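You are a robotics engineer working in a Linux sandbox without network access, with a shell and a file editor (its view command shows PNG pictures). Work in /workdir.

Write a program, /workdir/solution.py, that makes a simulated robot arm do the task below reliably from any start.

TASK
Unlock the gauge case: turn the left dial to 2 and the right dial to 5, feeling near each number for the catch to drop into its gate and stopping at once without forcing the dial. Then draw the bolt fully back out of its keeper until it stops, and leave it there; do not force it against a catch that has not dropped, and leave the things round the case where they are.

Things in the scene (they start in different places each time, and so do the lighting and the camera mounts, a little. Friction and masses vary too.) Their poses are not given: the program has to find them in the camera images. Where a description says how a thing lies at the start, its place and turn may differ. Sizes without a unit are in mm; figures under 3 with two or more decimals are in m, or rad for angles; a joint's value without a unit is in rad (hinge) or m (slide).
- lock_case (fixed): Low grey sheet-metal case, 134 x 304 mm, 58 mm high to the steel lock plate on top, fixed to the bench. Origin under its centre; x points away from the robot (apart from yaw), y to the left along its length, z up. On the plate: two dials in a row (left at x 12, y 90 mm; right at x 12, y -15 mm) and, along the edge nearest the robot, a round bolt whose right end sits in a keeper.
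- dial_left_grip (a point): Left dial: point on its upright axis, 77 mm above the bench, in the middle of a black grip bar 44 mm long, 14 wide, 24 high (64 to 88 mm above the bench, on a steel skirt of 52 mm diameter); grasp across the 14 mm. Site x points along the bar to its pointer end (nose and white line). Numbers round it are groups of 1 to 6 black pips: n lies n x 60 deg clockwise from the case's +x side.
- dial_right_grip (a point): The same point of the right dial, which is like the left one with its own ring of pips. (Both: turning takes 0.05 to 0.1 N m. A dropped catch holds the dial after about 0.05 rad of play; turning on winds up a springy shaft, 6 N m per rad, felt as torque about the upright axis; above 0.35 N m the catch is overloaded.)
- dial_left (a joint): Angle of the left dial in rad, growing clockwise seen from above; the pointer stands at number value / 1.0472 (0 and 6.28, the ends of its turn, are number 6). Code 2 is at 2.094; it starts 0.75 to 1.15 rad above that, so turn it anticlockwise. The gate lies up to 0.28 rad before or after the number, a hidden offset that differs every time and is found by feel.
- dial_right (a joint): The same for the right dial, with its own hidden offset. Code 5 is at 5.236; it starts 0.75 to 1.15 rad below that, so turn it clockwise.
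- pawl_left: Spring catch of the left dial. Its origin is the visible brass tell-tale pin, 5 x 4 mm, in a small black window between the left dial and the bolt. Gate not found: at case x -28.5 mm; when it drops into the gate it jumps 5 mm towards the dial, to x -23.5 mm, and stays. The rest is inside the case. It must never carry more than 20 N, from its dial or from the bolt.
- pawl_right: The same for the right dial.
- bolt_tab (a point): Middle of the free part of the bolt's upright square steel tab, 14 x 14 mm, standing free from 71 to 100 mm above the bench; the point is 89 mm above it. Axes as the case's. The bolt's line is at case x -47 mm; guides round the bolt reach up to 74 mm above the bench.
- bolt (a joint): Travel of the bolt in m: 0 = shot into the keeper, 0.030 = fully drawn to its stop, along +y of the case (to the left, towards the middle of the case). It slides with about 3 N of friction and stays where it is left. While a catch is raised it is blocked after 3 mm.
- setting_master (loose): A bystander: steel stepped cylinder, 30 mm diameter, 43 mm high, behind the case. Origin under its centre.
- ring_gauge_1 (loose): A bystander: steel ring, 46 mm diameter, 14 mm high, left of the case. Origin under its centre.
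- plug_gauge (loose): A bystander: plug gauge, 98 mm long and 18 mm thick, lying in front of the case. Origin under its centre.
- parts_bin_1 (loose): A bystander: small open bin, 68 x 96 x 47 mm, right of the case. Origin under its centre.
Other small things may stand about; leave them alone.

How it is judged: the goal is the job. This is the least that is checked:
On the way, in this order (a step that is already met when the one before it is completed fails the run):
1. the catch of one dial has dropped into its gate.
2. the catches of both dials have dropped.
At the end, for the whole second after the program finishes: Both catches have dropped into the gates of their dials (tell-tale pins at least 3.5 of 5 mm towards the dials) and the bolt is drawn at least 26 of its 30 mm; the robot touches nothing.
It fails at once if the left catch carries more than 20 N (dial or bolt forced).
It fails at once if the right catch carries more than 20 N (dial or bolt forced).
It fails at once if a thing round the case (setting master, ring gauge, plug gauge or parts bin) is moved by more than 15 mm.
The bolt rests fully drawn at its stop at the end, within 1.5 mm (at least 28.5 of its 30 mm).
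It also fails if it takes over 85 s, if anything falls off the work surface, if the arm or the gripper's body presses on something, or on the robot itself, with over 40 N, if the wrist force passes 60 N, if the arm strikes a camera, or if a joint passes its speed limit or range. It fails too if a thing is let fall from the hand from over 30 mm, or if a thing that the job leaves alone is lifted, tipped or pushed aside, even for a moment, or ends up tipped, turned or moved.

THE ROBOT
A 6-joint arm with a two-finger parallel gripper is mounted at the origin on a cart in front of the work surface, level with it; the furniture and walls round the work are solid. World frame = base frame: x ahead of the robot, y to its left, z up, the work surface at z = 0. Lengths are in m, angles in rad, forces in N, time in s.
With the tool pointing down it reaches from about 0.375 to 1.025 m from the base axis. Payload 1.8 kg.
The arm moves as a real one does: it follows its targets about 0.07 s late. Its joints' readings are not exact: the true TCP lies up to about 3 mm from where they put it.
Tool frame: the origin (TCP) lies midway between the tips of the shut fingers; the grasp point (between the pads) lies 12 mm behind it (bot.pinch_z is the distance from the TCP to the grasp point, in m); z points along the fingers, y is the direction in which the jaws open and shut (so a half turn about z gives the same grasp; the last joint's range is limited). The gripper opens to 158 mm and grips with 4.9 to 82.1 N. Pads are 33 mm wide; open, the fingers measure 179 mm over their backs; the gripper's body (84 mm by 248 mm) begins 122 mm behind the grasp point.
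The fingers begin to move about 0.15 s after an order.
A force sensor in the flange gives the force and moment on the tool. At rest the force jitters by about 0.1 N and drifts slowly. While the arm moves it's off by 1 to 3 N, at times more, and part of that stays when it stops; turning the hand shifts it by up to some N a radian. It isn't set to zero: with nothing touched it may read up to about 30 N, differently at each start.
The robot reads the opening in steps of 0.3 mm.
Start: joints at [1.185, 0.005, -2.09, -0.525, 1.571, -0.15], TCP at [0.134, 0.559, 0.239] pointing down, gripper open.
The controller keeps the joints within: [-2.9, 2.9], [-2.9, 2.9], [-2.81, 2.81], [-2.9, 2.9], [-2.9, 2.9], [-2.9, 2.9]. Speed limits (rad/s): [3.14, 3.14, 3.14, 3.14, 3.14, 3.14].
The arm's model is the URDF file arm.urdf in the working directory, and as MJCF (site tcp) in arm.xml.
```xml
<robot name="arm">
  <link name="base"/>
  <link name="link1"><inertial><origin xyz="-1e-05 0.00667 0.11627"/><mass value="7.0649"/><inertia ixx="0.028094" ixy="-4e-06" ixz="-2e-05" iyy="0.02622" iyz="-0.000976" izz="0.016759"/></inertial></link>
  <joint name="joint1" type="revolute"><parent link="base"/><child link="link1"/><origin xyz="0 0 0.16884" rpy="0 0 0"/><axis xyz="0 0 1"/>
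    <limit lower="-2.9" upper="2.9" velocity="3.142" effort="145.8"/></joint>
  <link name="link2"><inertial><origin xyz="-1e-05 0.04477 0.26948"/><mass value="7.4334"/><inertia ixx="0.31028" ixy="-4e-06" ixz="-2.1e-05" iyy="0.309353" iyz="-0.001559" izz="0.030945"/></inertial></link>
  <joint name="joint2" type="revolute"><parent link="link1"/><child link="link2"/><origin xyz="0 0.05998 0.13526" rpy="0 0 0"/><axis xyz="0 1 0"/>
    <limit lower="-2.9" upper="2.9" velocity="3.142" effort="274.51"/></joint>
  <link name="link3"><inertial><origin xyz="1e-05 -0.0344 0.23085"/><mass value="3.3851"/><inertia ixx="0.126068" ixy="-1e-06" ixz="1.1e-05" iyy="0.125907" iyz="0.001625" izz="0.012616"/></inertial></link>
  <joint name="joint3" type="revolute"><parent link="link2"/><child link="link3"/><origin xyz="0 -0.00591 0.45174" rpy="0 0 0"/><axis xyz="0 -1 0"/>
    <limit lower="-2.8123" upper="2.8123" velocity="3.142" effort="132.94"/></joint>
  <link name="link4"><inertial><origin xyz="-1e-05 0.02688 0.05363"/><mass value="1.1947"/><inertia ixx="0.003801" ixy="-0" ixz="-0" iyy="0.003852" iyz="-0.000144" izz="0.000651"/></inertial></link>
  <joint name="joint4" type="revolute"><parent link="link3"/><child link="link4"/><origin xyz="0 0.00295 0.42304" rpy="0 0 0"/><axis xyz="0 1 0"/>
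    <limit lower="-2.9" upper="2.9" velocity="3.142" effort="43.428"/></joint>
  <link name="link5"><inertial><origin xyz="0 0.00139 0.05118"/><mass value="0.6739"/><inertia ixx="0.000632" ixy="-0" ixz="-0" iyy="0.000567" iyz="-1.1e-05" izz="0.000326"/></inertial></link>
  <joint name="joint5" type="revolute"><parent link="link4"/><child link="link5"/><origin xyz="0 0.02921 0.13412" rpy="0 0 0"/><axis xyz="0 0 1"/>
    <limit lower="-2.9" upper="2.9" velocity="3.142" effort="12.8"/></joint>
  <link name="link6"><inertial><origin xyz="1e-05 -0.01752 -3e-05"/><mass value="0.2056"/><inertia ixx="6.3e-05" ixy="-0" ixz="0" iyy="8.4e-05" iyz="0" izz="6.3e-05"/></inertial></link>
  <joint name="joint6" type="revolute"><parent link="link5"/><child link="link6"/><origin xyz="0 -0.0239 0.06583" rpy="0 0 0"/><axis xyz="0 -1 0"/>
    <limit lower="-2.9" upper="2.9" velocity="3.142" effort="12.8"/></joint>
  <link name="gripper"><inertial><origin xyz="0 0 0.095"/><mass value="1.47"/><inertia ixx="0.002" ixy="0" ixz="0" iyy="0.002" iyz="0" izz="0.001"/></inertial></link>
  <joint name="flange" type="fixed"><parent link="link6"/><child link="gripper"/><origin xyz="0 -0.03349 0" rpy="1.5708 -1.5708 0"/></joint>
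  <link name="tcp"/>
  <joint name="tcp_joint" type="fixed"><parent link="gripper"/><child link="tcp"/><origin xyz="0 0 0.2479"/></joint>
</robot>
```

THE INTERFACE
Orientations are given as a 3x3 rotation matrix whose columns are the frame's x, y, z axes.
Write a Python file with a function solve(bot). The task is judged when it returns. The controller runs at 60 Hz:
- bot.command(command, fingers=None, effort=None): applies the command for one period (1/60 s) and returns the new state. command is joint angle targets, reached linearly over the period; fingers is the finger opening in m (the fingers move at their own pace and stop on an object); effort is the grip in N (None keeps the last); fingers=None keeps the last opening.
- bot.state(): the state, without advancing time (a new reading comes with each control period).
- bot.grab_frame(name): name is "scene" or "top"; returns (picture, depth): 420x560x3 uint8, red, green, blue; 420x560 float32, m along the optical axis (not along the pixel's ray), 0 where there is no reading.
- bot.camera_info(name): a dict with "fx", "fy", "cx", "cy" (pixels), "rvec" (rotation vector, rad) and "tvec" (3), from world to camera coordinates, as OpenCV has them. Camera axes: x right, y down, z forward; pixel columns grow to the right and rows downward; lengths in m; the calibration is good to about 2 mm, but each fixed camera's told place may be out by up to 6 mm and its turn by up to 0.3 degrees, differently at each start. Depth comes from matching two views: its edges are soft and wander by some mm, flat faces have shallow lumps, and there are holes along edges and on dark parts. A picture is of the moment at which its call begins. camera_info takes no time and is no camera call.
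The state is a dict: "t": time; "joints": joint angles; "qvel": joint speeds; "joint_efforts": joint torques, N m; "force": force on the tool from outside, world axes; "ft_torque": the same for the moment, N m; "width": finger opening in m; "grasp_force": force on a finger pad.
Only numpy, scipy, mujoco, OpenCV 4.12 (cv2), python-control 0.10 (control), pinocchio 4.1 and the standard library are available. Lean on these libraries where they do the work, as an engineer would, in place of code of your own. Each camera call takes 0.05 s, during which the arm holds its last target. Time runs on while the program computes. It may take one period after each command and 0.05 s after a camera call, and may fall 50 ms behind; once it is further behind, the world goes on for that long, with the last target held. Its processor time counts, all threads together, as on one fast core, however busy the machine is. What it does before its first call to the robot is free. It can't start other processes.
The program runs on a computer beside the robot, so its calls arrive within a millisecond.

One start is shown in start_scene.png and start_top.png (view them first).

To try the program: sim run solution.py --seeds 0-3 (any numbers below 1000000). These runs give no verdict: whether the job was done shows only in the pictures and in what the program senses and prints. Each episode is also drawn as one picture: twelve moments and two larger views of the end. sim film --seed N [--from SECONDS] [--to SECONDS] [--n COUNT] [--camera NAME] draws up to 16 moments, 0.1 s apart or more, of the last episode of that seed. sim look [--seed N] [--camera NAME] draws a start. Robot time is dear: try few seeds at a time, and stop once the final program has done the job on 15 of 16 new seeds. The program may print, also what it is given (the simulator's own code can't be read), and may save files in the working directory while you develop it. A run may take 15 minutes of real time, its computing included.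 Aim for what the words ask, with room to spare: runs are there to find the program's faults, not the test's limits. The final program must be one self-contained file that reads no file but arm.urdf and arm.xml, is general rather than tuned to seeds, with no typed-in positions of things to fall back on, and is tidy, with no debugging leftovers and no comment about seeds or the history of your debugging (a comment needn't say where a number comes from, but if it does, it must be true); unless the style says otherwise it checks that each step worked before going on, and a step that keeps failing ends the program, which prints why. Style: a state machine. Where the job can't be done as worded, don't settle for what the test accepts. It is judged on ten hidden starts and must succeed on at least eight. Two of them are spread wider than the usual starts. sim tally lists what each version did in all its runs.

View /workdir/start_scene.png

View /workdir/start_top.png

```bash
cd /workdir; ls -la; cat arm.xml; sim --help; nproc
```

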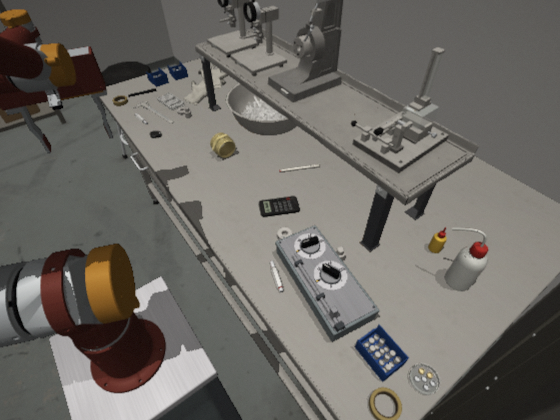

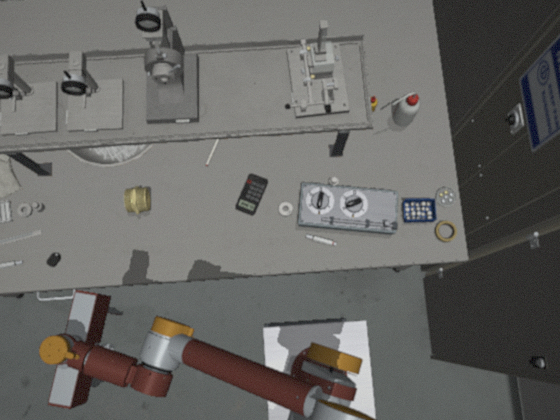

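```text
total 744
drwxr-xr-x  3 agent agent   4096 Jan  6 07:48 .
drwxr-xr-x 23 root  root    4096 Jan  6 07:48 ..
-rw-r--r--  1 agent agent   3046 Jan  1  1970 arm.urdf
-rw-r--r--  1 agent agent   2087 Jan  1  1970 arm.xml
drwxr-xr-x  2 agent agent   4096 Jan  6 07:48 pics
-rw-r--r--  1 agent agent 345418 Jan  1  1970 start_scene.png
-rw-r--r--  1 agent agent 390888 Jan  1  1970 start_top.png
<mujoco model="arm">
  <compiler angle="radian" eulerseq="XYZ"/>
  <worldbody>
    <body name="link1" pos="0 0 0.16884" euler="0 0 0">
      <joint name="joint1" axis="0 0 1" range="-2.9 2.9" armature="2.21"/>
      <inertial pos="-1e-05 0.00667 0.11627" mass="7.0649" fullinertia="0.028094 0.02622 0.016759 -4e-06 -2e-05 -0.000976"/>
      <body name="link2" pos="0 0.05998 0.13526" euler="0 0 0">
        <joint name="joint2" axis="0 1 0" range="-2.9 2.9" armature="5.34"/>
        <inertial pos="-1e-05 0.04477 0.26948" mass="7.4334" fullinertia="0.31028 0.309353 0.030945 -4e-06 -2.1e-05 -0.001559"/>
        <body name="link3" pos="0 -0.00591 0.45174" euler="0 0 0">
          <joint name="joint3" axis="0 -1 0" range="-2.8123 2.8123" armature="1.81"/>
          <inertial pos="1e-05 -0.0344 0.23085" mass="3.3851" fullinertia="0.126068 0.125907 0.012616 -1e-06 1.1e-05 0.001625"/>
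          <body name="link4" pos="0 0.00295 0.42304" euler="0 0 0">
            <joint name="joint4" axis="0 1 0" range="-2.9 2.9" armature="0.324"/>
            <inertial pos="-1e-05 0.02688 0.05363" mass="1.1947" fullinertia="0.003801 0.003852 0.000651 -0 -0 -0.000144"/>
            <body name="link5" pos="0 0.02921 0.13412" euler="0 0 0">
              <joint name="joint5" axis="0 0 1" range="-2.9 2.9" armature="0.0776"/>
              <inertial pos="0 0.00139 0.05118" mass="0.6739" fullinertia="0.000632 0.000567 0.000326 -0 -0 -1.1e-05"/>
              <body name="link6" pos="0 -0.0239 0.06583" euler="0 0 0">
                <joint name="joint6" axis="0 -1 0" range="-2.9 2.9" armature="0.0645"/>
                <inertial pos="1e-05 -0.01752 -3e-05" mass="0.2056" fullinertia="6.3e-05 8.4e-05 6.3e-05 -0 0 0"/>
                <body name="gripper" pos="0 -0.03349 0" euler="1.5708 -1.5708 0">
                  <inertial pos="0 0 0.095" mass="1.47" diaginertia="0.002 0.002 0.001"/>
                  <site name="tcp" pos="0 0 0.2479"/>
                </body>
              </body>
            </body>
          </body>
        </body>
      </body>
    </body>
  </worldbody>
</mujoco>usage: sim [-h] {run,look,film,tally} ...

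positional arguments:
  {run,look,film,tally}

options:
  -h, --help            show this help message and exit
4
```

```bash
cd /workdir; sim run --help; sim look --help; sim film --help; mkdir -p data; cat > grab.py <<'E'
import numpy as np, pickle, time, os
def solve(bot):
    out={}
    s=bot.state(); print(s, bot.pinch_z, [a for a in dir(bot) if not a.startswith('_')])
    for n in ('scene','top'):
        out[n]=dict(info=bot.camera_info(n),fr=[bot.grab_frame(n) for _ in range(6)])
        print(out[n]['info'])
    k=len([f for f in os.listdir('data') if f.startswith('g')])
    pickle.dump(out,open('data/g%d_%d.pkl'%(k,int(abs(out['top']['info']['tvec'][0])*1e5)),'wb'))
E
sim run grab.py --seeds 0-7; ls data pics
```

```text
usage: sim run [-h] [--seeds SEEDS] [--film] program

positional arguments:
  program

options:
  -h, --help     show this help message and exit
  --seeds SEEDS
  --film
usage: sim look [-h] [--seed SEED] [--camera CAMERA]

options:
  -h, --help       show this help message and exit
  --seed SEED
  --camera CAMERA
usage: sim film [-h] [--seed SEED] [--from START] [--to STOP] [--n N]
                [--camera CAMERA]

options:
  -h, --help       show this help message and exit
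  --seed SEED
  --from START
  --to STOP
  --n N
  --camera CAMERA
seed 0: ran (1.95 s, 0.05 s of it while the program computed)
  peaks (forces smoothed over 0.04 s; joint_speed as a share of its limit): {'wrist_N': 0.72, 'joint_speed': 0.0}
  printed:
    {'t': 0.0, 'joints': array([ 1.18553437,  0.00558536, -2.09972763, -0.51871556,  1.57091963,
           -0.15050692]), 'qvel': array([-0.00413861,  0.00689508, -0.00786338,  0.00621713, -0.00602217,
            0.00031623]), 'joint_efforts': array([ 3.33749820e-02, -3.86057781e+01,  2.35660292e+01, -5.38612070e+00,
           -1.80656495e-02,  1.65075992e-02]), 'force': array([ 2.86315284,  5.07914748, -8.48053516]), 'ft_torque': array([ 0.13688817, -0.17046051, -0.05453864]), 'grasp_force': 0.0, 'width': 0.15779} 0.0115 ['PlanningError', 'camera_info', 'command', 'grab_frame', 'pinch_z', 'state']
    {'fx': 346.30871719730237, 'fy': 346.30871719730237, 'cx': 276.794390800931, 'cy': 205.98501040053614, 'rvec': array([ 2.33046764, -0.72896846,  0.24156586]), 'tvec': array([-0.35456839,  0.30408982,  0.84850781])}
    {'fx': 541.1197519821986, 'fy': 541.1197519821986, 'cx': 284.8079560848262, 'cy': 214.90659932793272, 'rvec': array([ 2.10712221, -2.11308578,  0.22608905]), 'tvec': array([0.09860369, 0.51120967, 1.61695529])}
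seed 1: ran (1.9 s)
  peaks (forces smoothed over 0.04 s; joint_speed as a share of its limit): {'wrist_N': 0.72, 'joint_speed': 0.0}
  printed:
    {'t': 0.0, 'joints': array([ 1.18553698,  0.00558775, -2.09973127, -0.51871815,  1.57092036,
           -0.15050003]), 'qvel': array([-0.00471405,  0.00730073, -0.00774065,  0.00652883, -0.0044209 ,
            0.00104231]), 'joint_efforts': array([ 4.22780921e-02, -3.86596152e+01,  2.35863492e+01, -5.38002359e+00,
            2.73026182e-02,  3.83177841e-02]), 'force': array([ 0.63927491, -5.14428612, -2.19497397]), 'ft_torque': array([-0.04619713,  0.02338282, -0.04744472]), 'grasp_force': 0.0, 'width': 0.15779} 0.0115 ['PlanningError', 'camera_info', 'command', 'grab_frame', 'pinch_z', 'state']
    {'fx': 346.30871719730237, 'fy': 346.30871719730237, 'cx': 276.794390800931, 'cy': 205.98501040053614, 'rvec': array([ 2.3281338 , -0.71738026,  0.26844504]), 'tvec': array([-0.3746033 ,  0.32668216,  0.8261773 ])}
    {'fx': 541.1197519821986, 'fy': 541.1197519821986, 'cx': 284.8079560848262, 'cy': 214.90659932793272, 'rvec': array([ 2.10145978, -2.14150505,  0.20790735]), 'tvec': array([0.09050858, 0.47699085, 1.62255293])}
seed 2: ran (1.96 s, 0.06 s of it while the program computed)
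  peaks (forces smoothed over 0.04 s; joint_speed as a share of its limit): {'wrist_N': 0.72, 'joint_speed': 0.0}
  printed:
    {'t': 0.0, 'joints': array([ 1.18554049,  0.00558784, -2.09972959, -0.5187158 ,  1.57091753,
           -0.15049794]), 'qvel': array([-0.00481782,  0.00678118, -0.00650089,  0.00686369, -0.00482411,
           -0.00029564]), 'joint_efforts': array([ 3.35224713e-02, -3.86958051e+01,  2.35644248e+01, -5.38693916e+00,
           -1.43403061e-02, -2.94886935e-02]), 'force': array([-0.21785975, -1.71184207, -7.35818602]), 'ft_torque': array([ 0.05001407,  0.10657714, -0.02447076]), 'grasp_force': 0.0, 'width': 0.15779} 0.0115 ['PlanningError', 'camera_info', 'command', 'grab_frame', 'pinch_z', 'state']
    {'fx': 346.30871719730237, 'fy': 346.30871719730237, 'cx': 276.794390800931, 'cy': 205.98501040053614, 'rvec': array([ 2.34420282, -0.70565261,  0.26554901]), 'tvec': array([-0.3681579 ,  0.29575294,  0.85361331])}
    {'fx': 541.1197519821986, 'fy': 541.1197519821986, 'cx': 284.8079560848262, 'cy': 214.90659932793272, 'rvec': array([ 2.08138249, -2.136674  ,  0.21504295]), 'tvec': array([0.09895384, 0.49452594, 1.6451805 ])}
seed 3: ran (2.0 s, 0.1 s of it while the program computed)
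  peaks (forces smoothed over 0.04 s; joint_speed as a share of its limit): {'wrist_N': 0.72, 'joint_speed': 0.0}
  printed:
    {'t': 0.0, 'joints': array([ 1.18553796,  0.00558737, -2.09973219, -0.5187161 ,  1.57092387,
           -0.1505014 ]), 'qvel': array([-0.00495486,  0.00756981, -0.00693899,  0.00702934, -0.00549271,
           -0.00010023]), 'joint_efforts': array([-8.39910755e-04, -3.87566076e+01,  2.35551754e+01, -5.34087853e+00,
            5.03351072e-03, -5.80241588e-03]), 'force': array([2.48925938, 0.1946657 , 0.63224054]), 'ft_torque': array([-0.00282632, -0.03274418, -0.00987571]), 'grasp_force': 0.0, 'width': 0.15779} 0.0115 ['PlanningError', 'camera_info', 'command', 'grab_frame', 'pinch_z', 'state']
    {'fx': 346.30871719730237, 'fy': 346.30871719730237, 'cx': 276.794390800931, 'cy': 205.98501040053614, 'rvec': array([ 2.3499581 , -0.64917418,  0.27013634]), 'tvec': array([-0.37043298,  0.30396051,  0.84886018])}
    {'fx': 541.1197519821986, 'fy': 541.1197519821986, 'cx': 284.8079560848262, 'cy': 214.90659932793272, 'rvec': array([ 2.10264507, -2.12943674,  0.20713413]), 'tvec': array([0.0901204 , 0.49245524, 1.642423  ])}
seed 4: ran (1.9 s)
  peaks (forces smoothed over 0.04 s; joint_speed as a share of its limit): {'wrist_N': 0.72, 'joint_speed': 0.0}
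  printed:
    {'t': 0.0, 'joints': array([ 1.18553759,  0.00558786, -2.09973033, -0.51871401,  1.57092091,
           -0.15050158]), 'qvel': array([-0.00464567,  0.00735109, -0.00726675,  0.00619202, -0.00571239,
            0.00051417]), 'joint_efforts': array([ 2.63624802e-02, -3.87276600e+01,  2.35549915e+01, -5.37065796e+00,
           -5.10570704e-02, -2.23814566e-02]), 'force': array([-6.42732269, -0.72375755, -1.83714571]), 'ft_torque': array([ 1.64672492e-04,  1.99415552e-01, -5.88308789e-02]), 'grasp_force': 0.0, 'width': 0.15779} 0.0115 ['PlanningError', 'camera_info', 'command', 'grab_frame', 'pinch_z', 'state']
    {'fx': 346.30871719730237, 'fy': 346.30871719730237, 'cx': 276.794390800931, 'cy': 205.98501040053614, 'rvec': array([ 2.36233492, -0.72261266,  0.26222967]), 'tvec': array([-0.37141363,  0.31073676,  0.85258612])}
    {'fx': 541.1197519821986, 'fy': 541.1197519821986, 'cx': 284.8079560848262, 'cy': 214.90659932793272, 'rvec': array([ 2.03972215, -2.17651821,  0.2264401 ]), 'tvec': array([0.1079593 , 0.50736263, 1.60880658])}
seed 5: ran (1.9 s)
  peaks (forces smoothed over 0.04 s; joint_speed as a share of its limit): {'wrist_N': 0.72, 'joint_speed': 0.0}
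  printed:
    {'t': 0.0, 'joints': array([ 1.18553815,  0.0055851 , -2.099731  , -0.51872007,  1.5709214 ,
           -0.15050485]), 'qvel': array([-0.00432861,  0.00803225, -0.00743575,  0.00582075, -0.00507186,
            0.00030315]), 'joint_efforts': array([ 3.04234956e-02, -3.88029068e+01,  2.35138694e+01, -5.35173497e+00,
           -6.20762506e-02,  1.91992880e-02]), 'force': array([ 0.98596456, -5.90994251, -1.2193251 ]), 'ft_torque': array([-0.35730739, -0.11172211,  0.23800229]), 'grasp_force': 0.0, 'width': 0.15779} 0.0115 ['PlanningError', 'camera_info', 'command', 'grab_frame', 'pinch_z', 'state']
    {'fx': 346.30871719730237, 'fy': 346.30871719730237, 'cx': 276.794390800931, 'cy': 205.98501040053614, 'rvec': array([ 2.30575181, -0.74602844,  0.27537766]), 'tvec': array([-0.36313715,  0.34708741,  0.81481855])}
    {'fx': 541.1197519821986, 'fy': 541.1197519821986, 'cx': 284.8079560848262, 'cy': 214.90659932793272, 'rvec': array([ 2.07081299, -2.14144552,  0.23020022]), 'tvec': array([0.09824014, 0.49915275, 1.6409436 ])}
seed 6: ran (1.95 s, 0.05 s of it while the program computed)
  peaks (forces smoothed over 0.04 s; joint_speed as a share of its limit): {'wrist_N': 0.72, 'joint_speed': 0.0}
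  printed:
    {'t': 0.0, 'joints': array([ 1.18553414,  0.00558467, -2.0997311 , -0.51871722,  1.57091666,
           -0.15049839]), 'qvel': array([-0.00500457,  0.00787148, -0.00696876,  0.00612632, -0.00559491,
            0.00057625]), 'joint_efforts': array([ 1.35958954e-02, -3.87319933e+01,  2.35617084e+01, -5.33218346e+00,
            2.49516592e-02,  1.84437652e-02]), 'force': array([-2.47630572,  6.89359159,  0.73234167]), 'ft_torque': array([0.18203926, 0.04605764, 0.08905749]), 'grasp_force': 0.0, 'width': 0.15779} 0.0115 ['PlanningError', 'camera_info', 'command', 'grab_frame', 'pinch_z', 'state']
    {'fx': 346.30871719730237, 'fy': 346.30871719730237, 'cx': 276.794390800931, 'cy': 205.98501040053614, 'rvec': array([ 2.33788009, -0.73454841,  0.25484321]), 'tvec': array([-0.36393643,  0.33940509,  0.84387512])}
    {'fx': 541.1197519821986, 'fy': 541.1197519821986, 'cx': 284.8079560848262, 'cy': 214.90659932793272, 'rvec': array([ 2.16800168, -2.05867585,  0.21943264]), 'tvec': array([0.0496691 , 0.4926522 , 1.64579673])}
seed 7: ran (1.9 s)
  peaks (forces smoothed over 0.04 s; joint_speed as a share of its limit): {'wrist_N': 0.72, 'joint_speed': 0.0}
  printed:
    {'t': 0.0, 'joints': array([ 1.18553509,  0.00558795, -2.09973165, -0.51872107,  1.57092093,
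           -0.15050401]), 'qvel': array([-0.00488655,  0.00718547, -0.00698609,  0.0066384 , -0.00463832,
           -0.00016477]), 'joint_efforts': array([ 2.52964198e-02, -3.86857045e+01,  2.35284313e+01, -5.29302949e+00,
           -4.57989363e-02, -5.70106814e-02]), 'force': array([ 1.47531333, -4.81625339,  0.48289703]), 'ft_torque': array([-0.09396525, -0.03522008,  0.00150427]), 'grasp_force': 0.0, 'width': 0.15779} 0.0115 ['PlanningError', 'camera_info', 'command', 'grab_frame', 'pinch_z', 'state']
    {'fx': 346.30871719730237, 'fy': 346.30871719730237, 'cx': 276.794390800931, 'cy': 205.98501040053614, 'rvec': array([ 2.29536308, -0.76393495,  0.28249642]), 'tvec': array([-0.36227994,  0.33155415,  0.82599376])}
    {'fx': 541.1197519821986, 'fy': 541.1197519821986, 'cx': 284.8079560848262, 'cy': 214.90659932793272, 'rvec': array([ 2.11030918, -2.13914307,  0.235034  ]), 'tvec': array([0.0695241 , 0.49123501, 1.61657312])}
8 run
data:
g0_9050.pkl
g1_9012.pkl
g2_9895.pkl
g3_9860.pkl
g4_4966.pkl
g5_9824.pkl
g6_10795.pkl
g7_6952.pkl

pics:
```

```bash
cd /workdir; cat > v.py <<'E'
import numpy as np,pickle,glob,cv2
fs=sorted(glob.glob('data/g*.pkl'))
def ortho(d,n,z,x0=.3,x1=.85,y0=-.45,y1=.35,res=.001):
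    i=d[n]['info'];R=cv2.Rodrigues(i['rvec'])[0]
    X,Y=np.meshgrid(np.arange(x1,x0,-res),np.arange(y1,y0,-res),indexing='ij')
    P=np.stack([X,Y,X*0+z],-1)@R.T+i['tvec']
    u=(P[...,0]/P[...,2]*i['fx']+i['cx']).astype('f4');v=(P[...,1]/P[...,2]*i['fy']+i['cy']).astype('f4')
    im=np.mean([f[0] for f in d[n]['fr']],0).astype('f4')
    return cv2.remap(im,u,v,cv2.INTER_CUBIC).clip(0,255).astype('u1')
if __name__=='__main__':
  for n in('top','scene'):
    ims=[ortho(pickle.load(open(f,'rb')),n,.06,res=.0015) for f in fs]
    cv2.imwrite(f'o_{n}.png',np.vstack([np.hstack(ims[:3]),np.hstack(ims[3:6]),np.hstack(ims[6:]+[ims[0]*0])])[...,::-1])
  for f in fs:
    d=pickle.load(open(f,'rb'))
    for n in d:
        i=d[n]['info'];R=cv2.Rodrigues(i['rvec'])[0];print(f,n,-R.T@i['tvec'])
E
python3 v.py
```

View /workdir/o_top.png

View /workdir/o_scene.png

```text
data/g0_9050.pkl scene [ 0.14158834 -0.46139791  0.8346751 ]
data/g0_9050.pkl top [0.15937696 0.08921378 1.68375473]
data/g1_9012.pkl scene [ 0.13030526 -0.46840658  0.84486212]
data/g1_9012.pkl top [0.16089919 0.08126309 1.7075406 ]
data/g2_9895.pkl scene [ 0.12075228 -0.48008271  0.84059812]
data/g2_9895.pkl top [0.14564888 0.08168922 1.7126237 ]
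data/g3_9860.pkl scene [ 0.12541724 -0.47978274  0.83200595]
data/g3_9860.pkl top [0.15960073 0.09990438 1.68823848]
data/g4_4966.pkl scene [ 0.14314351 -0.45191008  0.85735522]
data/g4_4966.pkl top [0.14376621 0.06888138 1.71125881]
data/g5_9824.pkl scene [ 0.13231999 -0.45212297  0.83327293]
data/g5_9824.pkl top [0.13598615 0.08760504 1.71036067]
data/g6_10795.pkl scene [ 0.13679342 -0.45759693  0.85633004]
data/g6_10795.pkl top [0.16156703 0.08742051 1.68035247]
data/g7_6952.pkl scene [ 0.11148685 -0.47311435  0.82895965]
data/g7_6952.pkl top [0.16069693 0.0981394  1.6804759 ]
```

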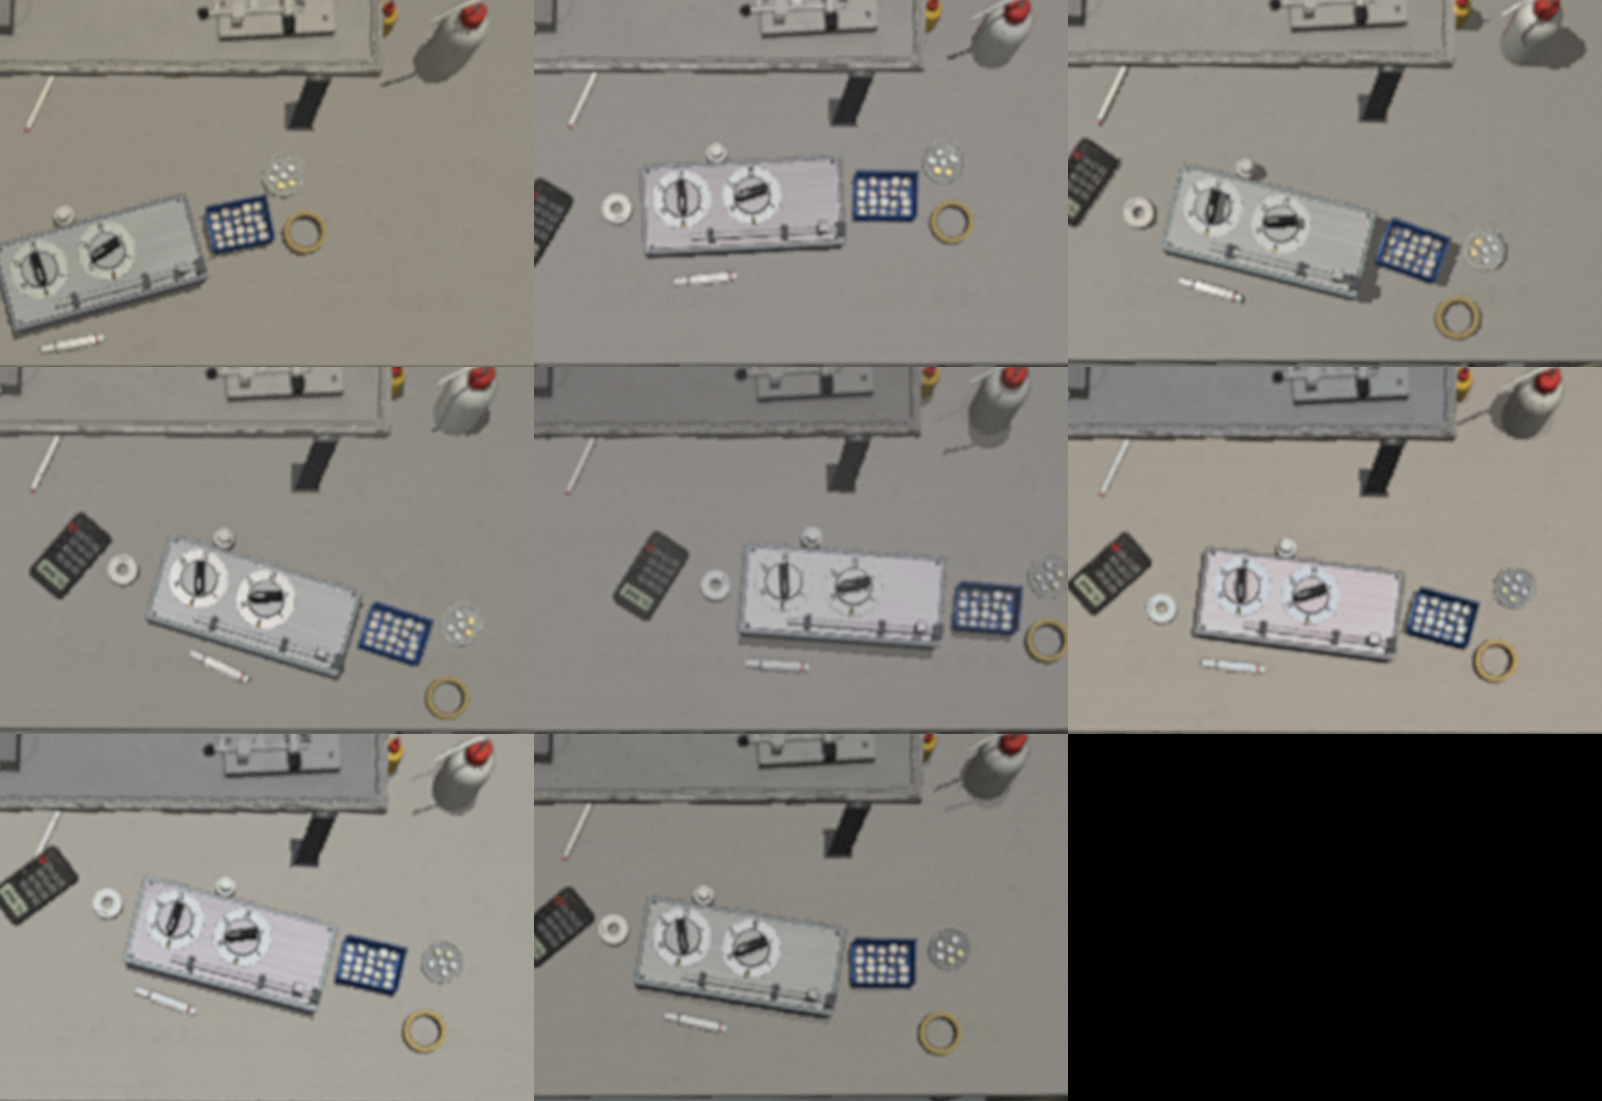

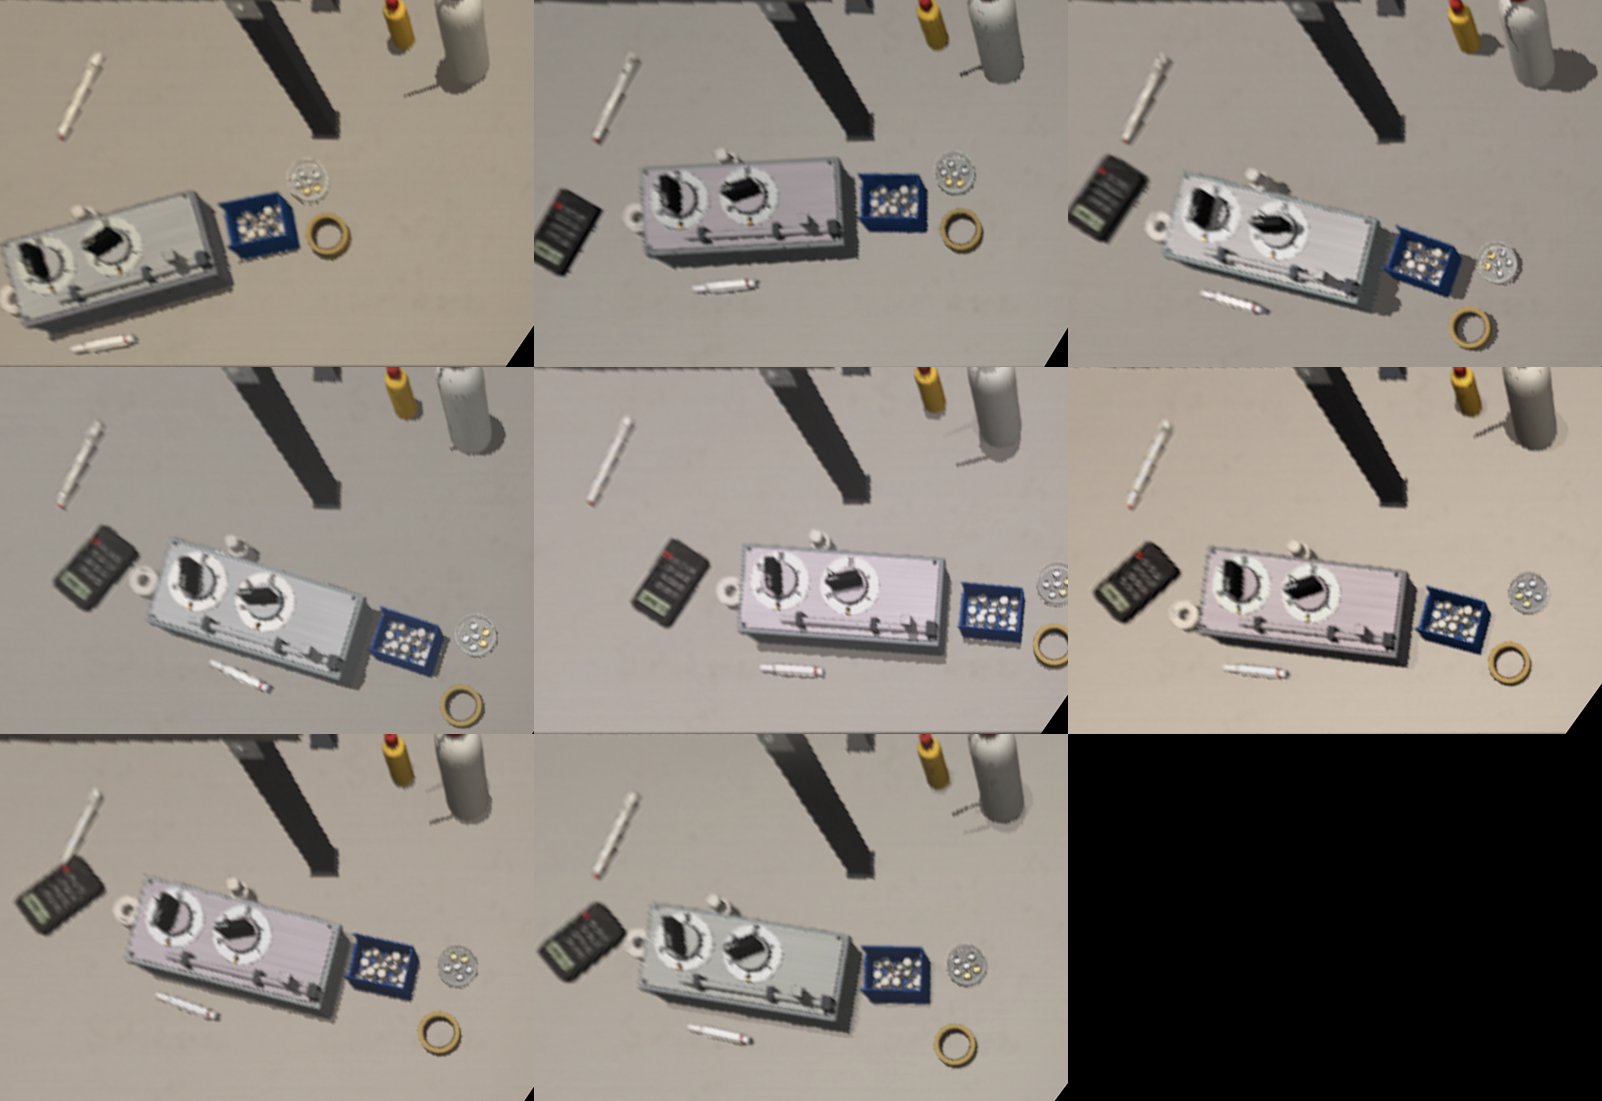

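```bash
cd /workdir; cat > v2.py <<'E'
from v import *
def cloud(d,n,k=None):
    i=d[n]['info'];R=cv2.Rodrigues(i['rvec'])[0]
    D=np.array([f[1] for f in d[n]['fr']]);D[D==0]=np.nan
    D=np.nanmedian(D,0) if k is None else D[k]
    v,u=np.mgrid[:420,:560]
    P=np.stack([(u-i['cx'])/i['fx']*D,(v-i['cy'])/i['fy']*D,D],-1)
    return (P-i['tvec'])@R
if __name__=='__main__':
  d=pickle.load(open(fs[3],'rb'))
  rows=[]
  for n,(a,b,c,e) in (('top',(160,260,280,430)),('scene',(210,350,240,450))):
    r=[]
    im=np.mean([f[0] for f in d[n]['fr']],0).astype('u1')[...,::-1]
    r.append(cv2.resize(im[a:b,c:e],(660,440),interpolation=cv2.INTER_CUBIC))
    for k in (0,None):
        z=cloud(d,n,k)[...,2]
        z=cv2.applyColorMap((np.nan_to_num(z+.01,nan=0)/.12*255).clip(0,255).astype('u1'),cv2.COLORMAP_TURBO)
        r.append(cv2.resize(z[a:b,c:e],(660,440),interpolation=cv2.INTER_NEAREST))
    rows.append(np.hstack(r))
  cv2.imwrite('a.png',np.vstack(rows))
  H=np.zeros((400,600))-.05
  for n in d:
    P=cloud(d,n).reshape(-1,3);P=P[np.isfinite(P).all(1)]
    i=((1.2-P[:,0])/.004).astype(int);j=((1.2-P[:,1])/.004).astype(int);m=(i>=0)&(i<400)&(j>=0)&(j<600)
    np.maximum.at(H,(i[m],j[m]),P[m,2])
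    m=(P[:,2]>.15)&(abs(P[:,1])<.3)&(P[:,0]>.4);Q=P[m];print(n,np.percentile(Q[:,0],[0,.5,2]),np.percentile(Q[Q[:,0]<np.percentile(Q[:,0],3),2],[5,50,95]))
  cv2.imwrite('b.png',cv2.resize(cv2.applyColorMap(((H+.05)/.8*255).clip(0,255).astype('u1'),cv2.COLORMAP_TURBO),None,fx=2,fy=2,interpolation=0))
E
python3 v2.py 2>&1 | grep -v -i warn
```

View /workdir/a.png

View /workdir/b.png

```text
  D=np.nanmedian(D,0) if k is None else D[k]
scene [0.66562776 0.66839072 0.6705841 ] [0.26352738 0.27579174 0.28155934]
top [0.6750504  0.67774029 0.68057032] [0.24854098 0.27058101 0.27716621]
```

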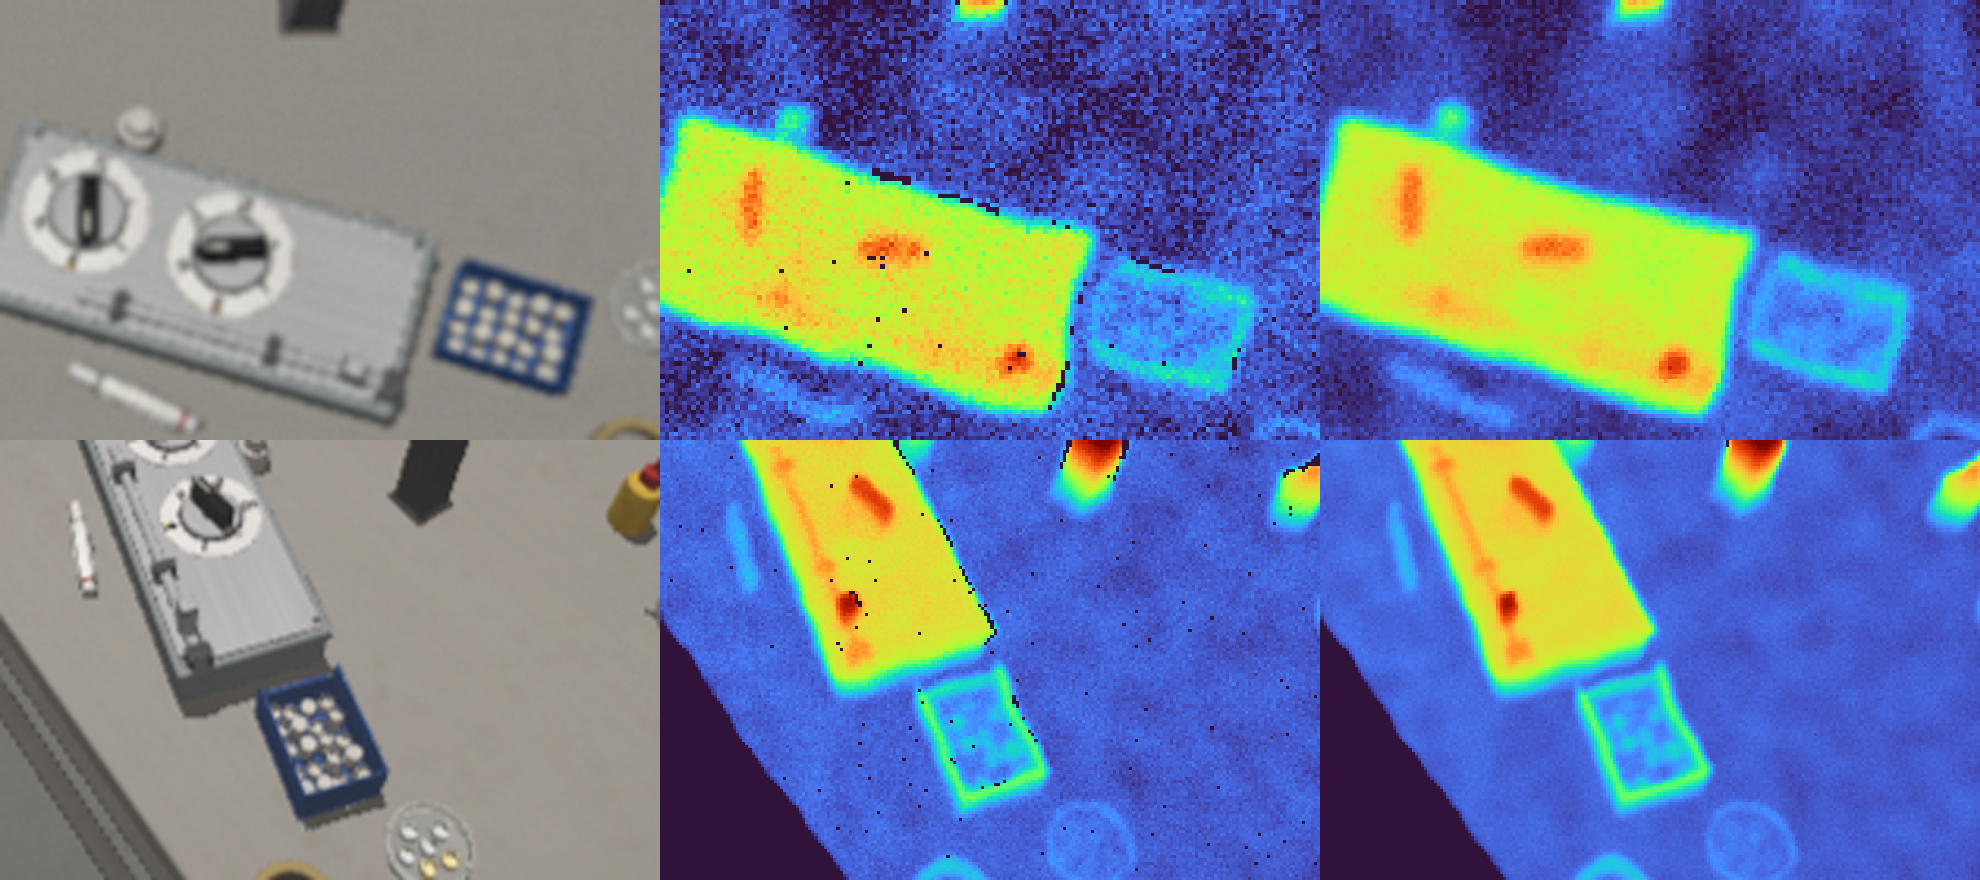

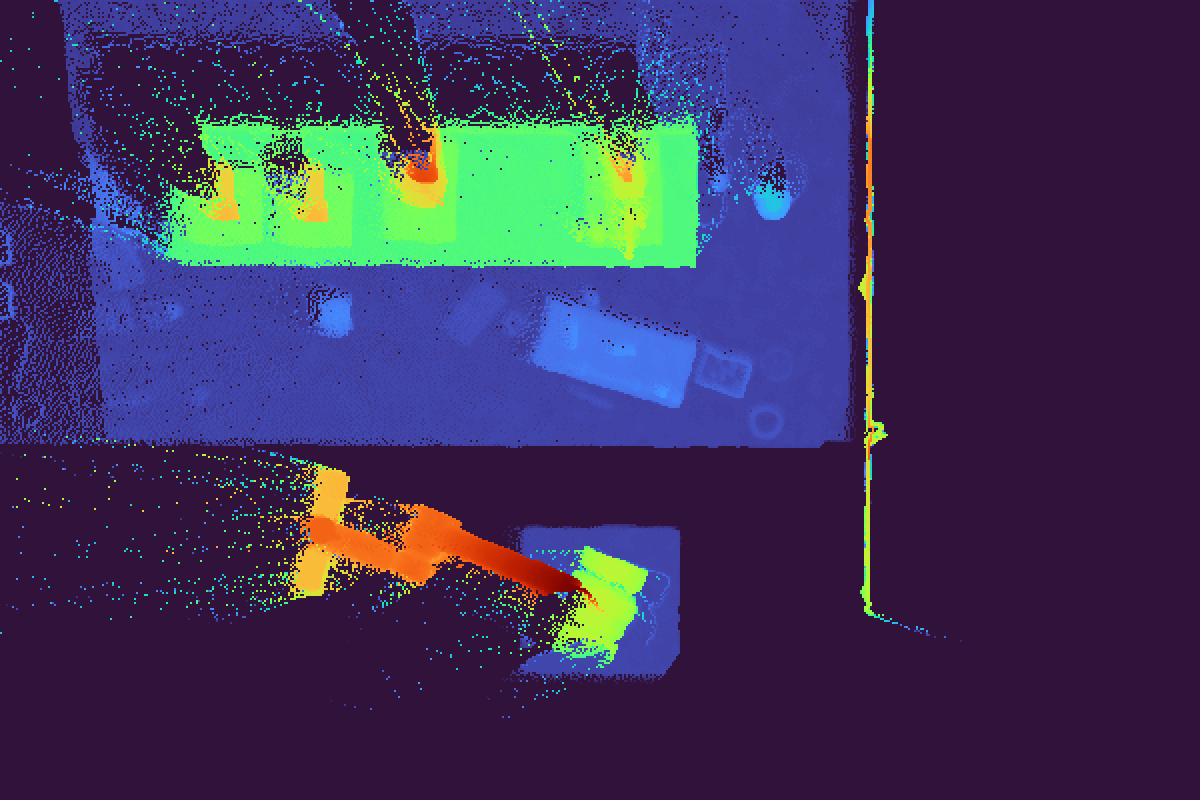

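```bash
cd /workdir; cat > v3.py <<'E'
from v2 import *
import warnings; warnings.simplefilter('ignore')
from scipy.optimize import least_squares
from scipy.spatial.transform import Rotation as Ro
def level(d,n):
    P=cloud(d,n).reshape(-1,3);m=(abs(P[:,2])<.015)&(P[:,0]>.33)&(P[:,0]<.8)&(abs(P[:,1])<.45);Q=P[m][::7]
    A=np.c_[Q[:,:2],np.ones(len(Q))]
    c=least_squares(lambda c:A@c-Q[:,2],np.zeros(3),loss='cauchy',f_scale=.002).x
    i=d[n]['info'];R=cv2.Rodrigues(i['rvec'])[0];C=-R.T@i['tvec']
    F=Ro.from_rotvec([-c[1],c[0],0]).as_matrix()
    Q2=(Q-C)@F.T+C;dz=np.median(Q2[:,2])
    R2=R@F.T;C2=C-[0,0,dz]
    d[n]['info']=dict(i,rvec=cv2.Rodrigues(R2)[0].ravel(),tvec=-R2@C2)
    return np.degrees(c[:2]).round(2),round(dz*1e3,1),round(np.std(Q2[:,2])*1e3,1)
def case(d,n):
    P=cloud(d,n).reshape(-1,3);m=(P[:,2]>.05)&(P[:,2]<.11)&(P[:,0]>.3)&(P[:,0]<.7)&(abs(P[:,1])<.5);Q=P[m]
    G=np.zeros((250,250),'u1');G[(Q[:,1]/.004+125).astype(int),(Q[:,0]/.004).astype(int)]=1
    G=cv2.morphologyEx(G,cv2.MORPH_CLOSE,np.ones((3,3)));G=cv2.morphologyEx(G,cv2.MORPH_OPEN,cv2.getStructuringElement(2,(7,7)))
    k,L,st,_=cv2.connectedComponentsWithStats(G);b=1+st[1:,4].argmax()
    p=np.argwhere(L==b)[:,::-1]*.004+[.002,-.498];c=p.mean(0);w,V=np.linalg.eigh(np.cov(p.T));x=V[:,0]*np.sign(V[0,0])
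    return c,np.arctan2(x[1],x[0]),np.sqrt(12*w)
def patch(d,n,c,yaw,z,hx,hy,res):
    i=d[n]['info'];R=cv2.Rodrigues(i['rvec'])[0]
    a,b=np.meshgrid(np.arange(hx,-hx,-res),np.arange(hy,-hy,-res),indexing='ij')
    X=c[0]+a*np.cos(yaw)-b*np.sin(yaw);Y=c[1]+a*np.sin(yaw)+b*np.cos(yaw)
    P=np.stack([X,Y,X*0+z],-1)@R.T+i['tvec']
    u=(P[...,0]/P[...,2]*i['fx']+i['cx']).astype('f4');v=(P[...,1]/P[...,2]*i['fy']+i['cy']).astype('f4')
    im=np.mean([f[0] for f in d[n]['fr']],0).astype('f4')
    return cv2.remap(im,u,v,cv2.INTER_CUBIC).clip(0,255).astype('u1')
if __name__=='__main__':
  ims=[];S=[]
  for f in fs:
    d=pickle.load(open(f,'rb'));r=[]
    for n in d:
        c0=case(d,n)[0];l=level(d,n);c,yaw,sz=case(d,n)
        P=cloud(d,n).reshape(-1,3);m=(P[:,2]>.2)&(abs(P[:,1]-.1)<.2)&(P[:,0]>.4);Q=P[m]
        print(f,n,l,c0.round(4),c.round(4),round(np.degrees(yaw),1),sz.round(3),'shelf',np.percentile(Q[:,0],[.1,1]).round(3))
        r.append(patch(d,n,c,yaw,.059,.08,.165,.0005))
        S.append(P)
    ims.append(np.hstack(r))
  cv2.imwrite('a.png',np.vstack(ims[:4])[...,::-1])
  P=np.vstack(S);P=P[np.isfinite(P).all(1)]
  def sc(Q,a,b,a0,b1):
    I=np.zeros((500,600));i=((b1-Q[:,b])/.001).astype(int);j=((Q[:,a]-a0)/.001).astype(int);m=(i>=0)&(i<500)&(j>=0)&(j<600);np.add.at(I,(i[m],j[m]),1);I=(np.log1p(I)*70).clip(0,255);I[::50]=90;I[:,::50]=90;return I
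  G=P[(P[:,2]>.2)&(P[:,1]>.45)&(P[:,0]<.33)]
  cv2.imwrite('b.png',np.hstack([sc(P[(abs(P[:,1]-.05)<.3)],0,2,.35,.45),sc(G,0,2,-.15,.65),sc(G[G[:,2]<.5],0,1,-.15,.8)]))
E
python3 v3.py
```

View /workdir/a.png

View /workdir/b.png

```text
data/g0_9050.pkl scene (array([0.11, 0.25]), np.float64(-3.0), np.float64(2.3)) [0.4648 0.1923] [0.4636 0.1871] 16.1 [0.13  0.297] shelf [0.67  0.672]
data/g0_9050.pkl top (array([-0.11,  0.24]), np.float64(2.6), np.float64(3.4)) [0.4589 0.2012] [0.4613 0.194 ] 15.7 [0.126 0.287] shelf [0.67  0.673]
data/g1_9012.pkl scene (array([ 0.18, -0.11]), np.float64(-2.0), np.float64(3.0)) [0.5431 0.042 ] [0.5405 0.0449] 2.8 [0.13  0.299] shelf [0.667 0.669]
data/g1_9012.pkl top (array([-0.09, -0.12]), np.float64(-5.0), np.float64(4.6)) [0.5447 0.0399] [0.5493 0.0429] 2.9 [0.125 0.295] shelf [0.678 0.68 ]
data/g2_9895.pkl scene (array([0.08, 0.32]), np.float64(-3.2), np.float64(2.9)) [0.4958 0.0509] [0.4941 0.0444] -13.7 [0.128 0.294] shelf [0.665 0.667]
data/g2_9895.pkl top (array([0.1 , 0.15]), np.float64(-1.5), np.float64(4.3)) [0.5066 0.0504] [0.5039 0.0457] -15.0 [0.125 0.296] shelf [0.677 0.68 ]
data/g3_9860.pkl scene (array([-0.19,  0.29]), np.float64(3.5), np.float64(2.1)) [ 0.4894 -0.0303] [ 0.4908 -0.0359] -16.4 [0.13  0.302] shelf [0.669 0.671]
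data/g3_9860.pkl top (array([-0.09, -0.03]), np.float64(-1.3), np.float64(4.3)) [ 0.4948 -0.0275] [ 0.498 -0.027] -18.6 [0.125 0.293] shelf [0.678 0.681]
data/g4_4966.pkl scene (array([0.15, 0.05]), np.float64(4.2), np.float64(2.0)) [ 0.5094 -0.1064] [ 0.5066 -0.1073] -4.2 [0.132 0.3  ] shelf [0.668 0.669]
data/g4_4966.pkl top (array([-0.13, -0.21]), np.float64(3.4), np.float64(3.7)) [ 0.5095 -0.1136] [ 0.5136 -0.1066] -3.5 [0.126 0.294] shelf [0.678 0.68 ]
data/g5_9824.pkl scene (array([-0.03, -0.06]), np.float64(-1.0), np.float64(3.2)) [0.4999 0.0025] [0.5009 0.0047] -6.9 [0.13 0.3 ] shelf [0.671 0.673]
data/g5_9824.pkl top (array([-0.1 , -0.05]), np.float64(-5.9), np.float64(4.9)) [0.4977 0.0224] [0.5021 0.0035] -8.4 [0.127 0.293] shelf [0.676 0.678]
data/g6_10795.pkl scene (array([-0.1 , -0.02]), np.float64(1.5), np.float64(2.6)) [0.5392 0.0029] [0.5402 0.0038] -14.4 [0.13  0.297] shelf [0.666 0.668]
data/g6_10795.pkl top (array([-0.09, -0.05]), np.float64(-3.8), np.float64(4.5)) [0.5369 0.0052] [0.5411 0.0068] -14.1 [0.126 0.292] shelf [0.669 0.671]
data/g7_6952.pkl scene (array([-0.09,  0.11]), np.float64(0.2), np.float64(2.8)) [0.5112 0.0394] [0.5126 0.0373] -9.9 [0.131 0.297] shelf [0.667 0.669]
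data/g7_6952.pkl top (array([0.27, 0.08]), np.float64(2.8), np.float64(3.4)) [0.5211 0.0435] [0.512  0.0416] -10.5 [0.125 0.297] shelf [0.668 0.671]
[ WARN:0@19.100] global loadsave.cpp:1063 imwrite_ Unsupported depth image for selected encoder is fallbacked to CV_8U.
```

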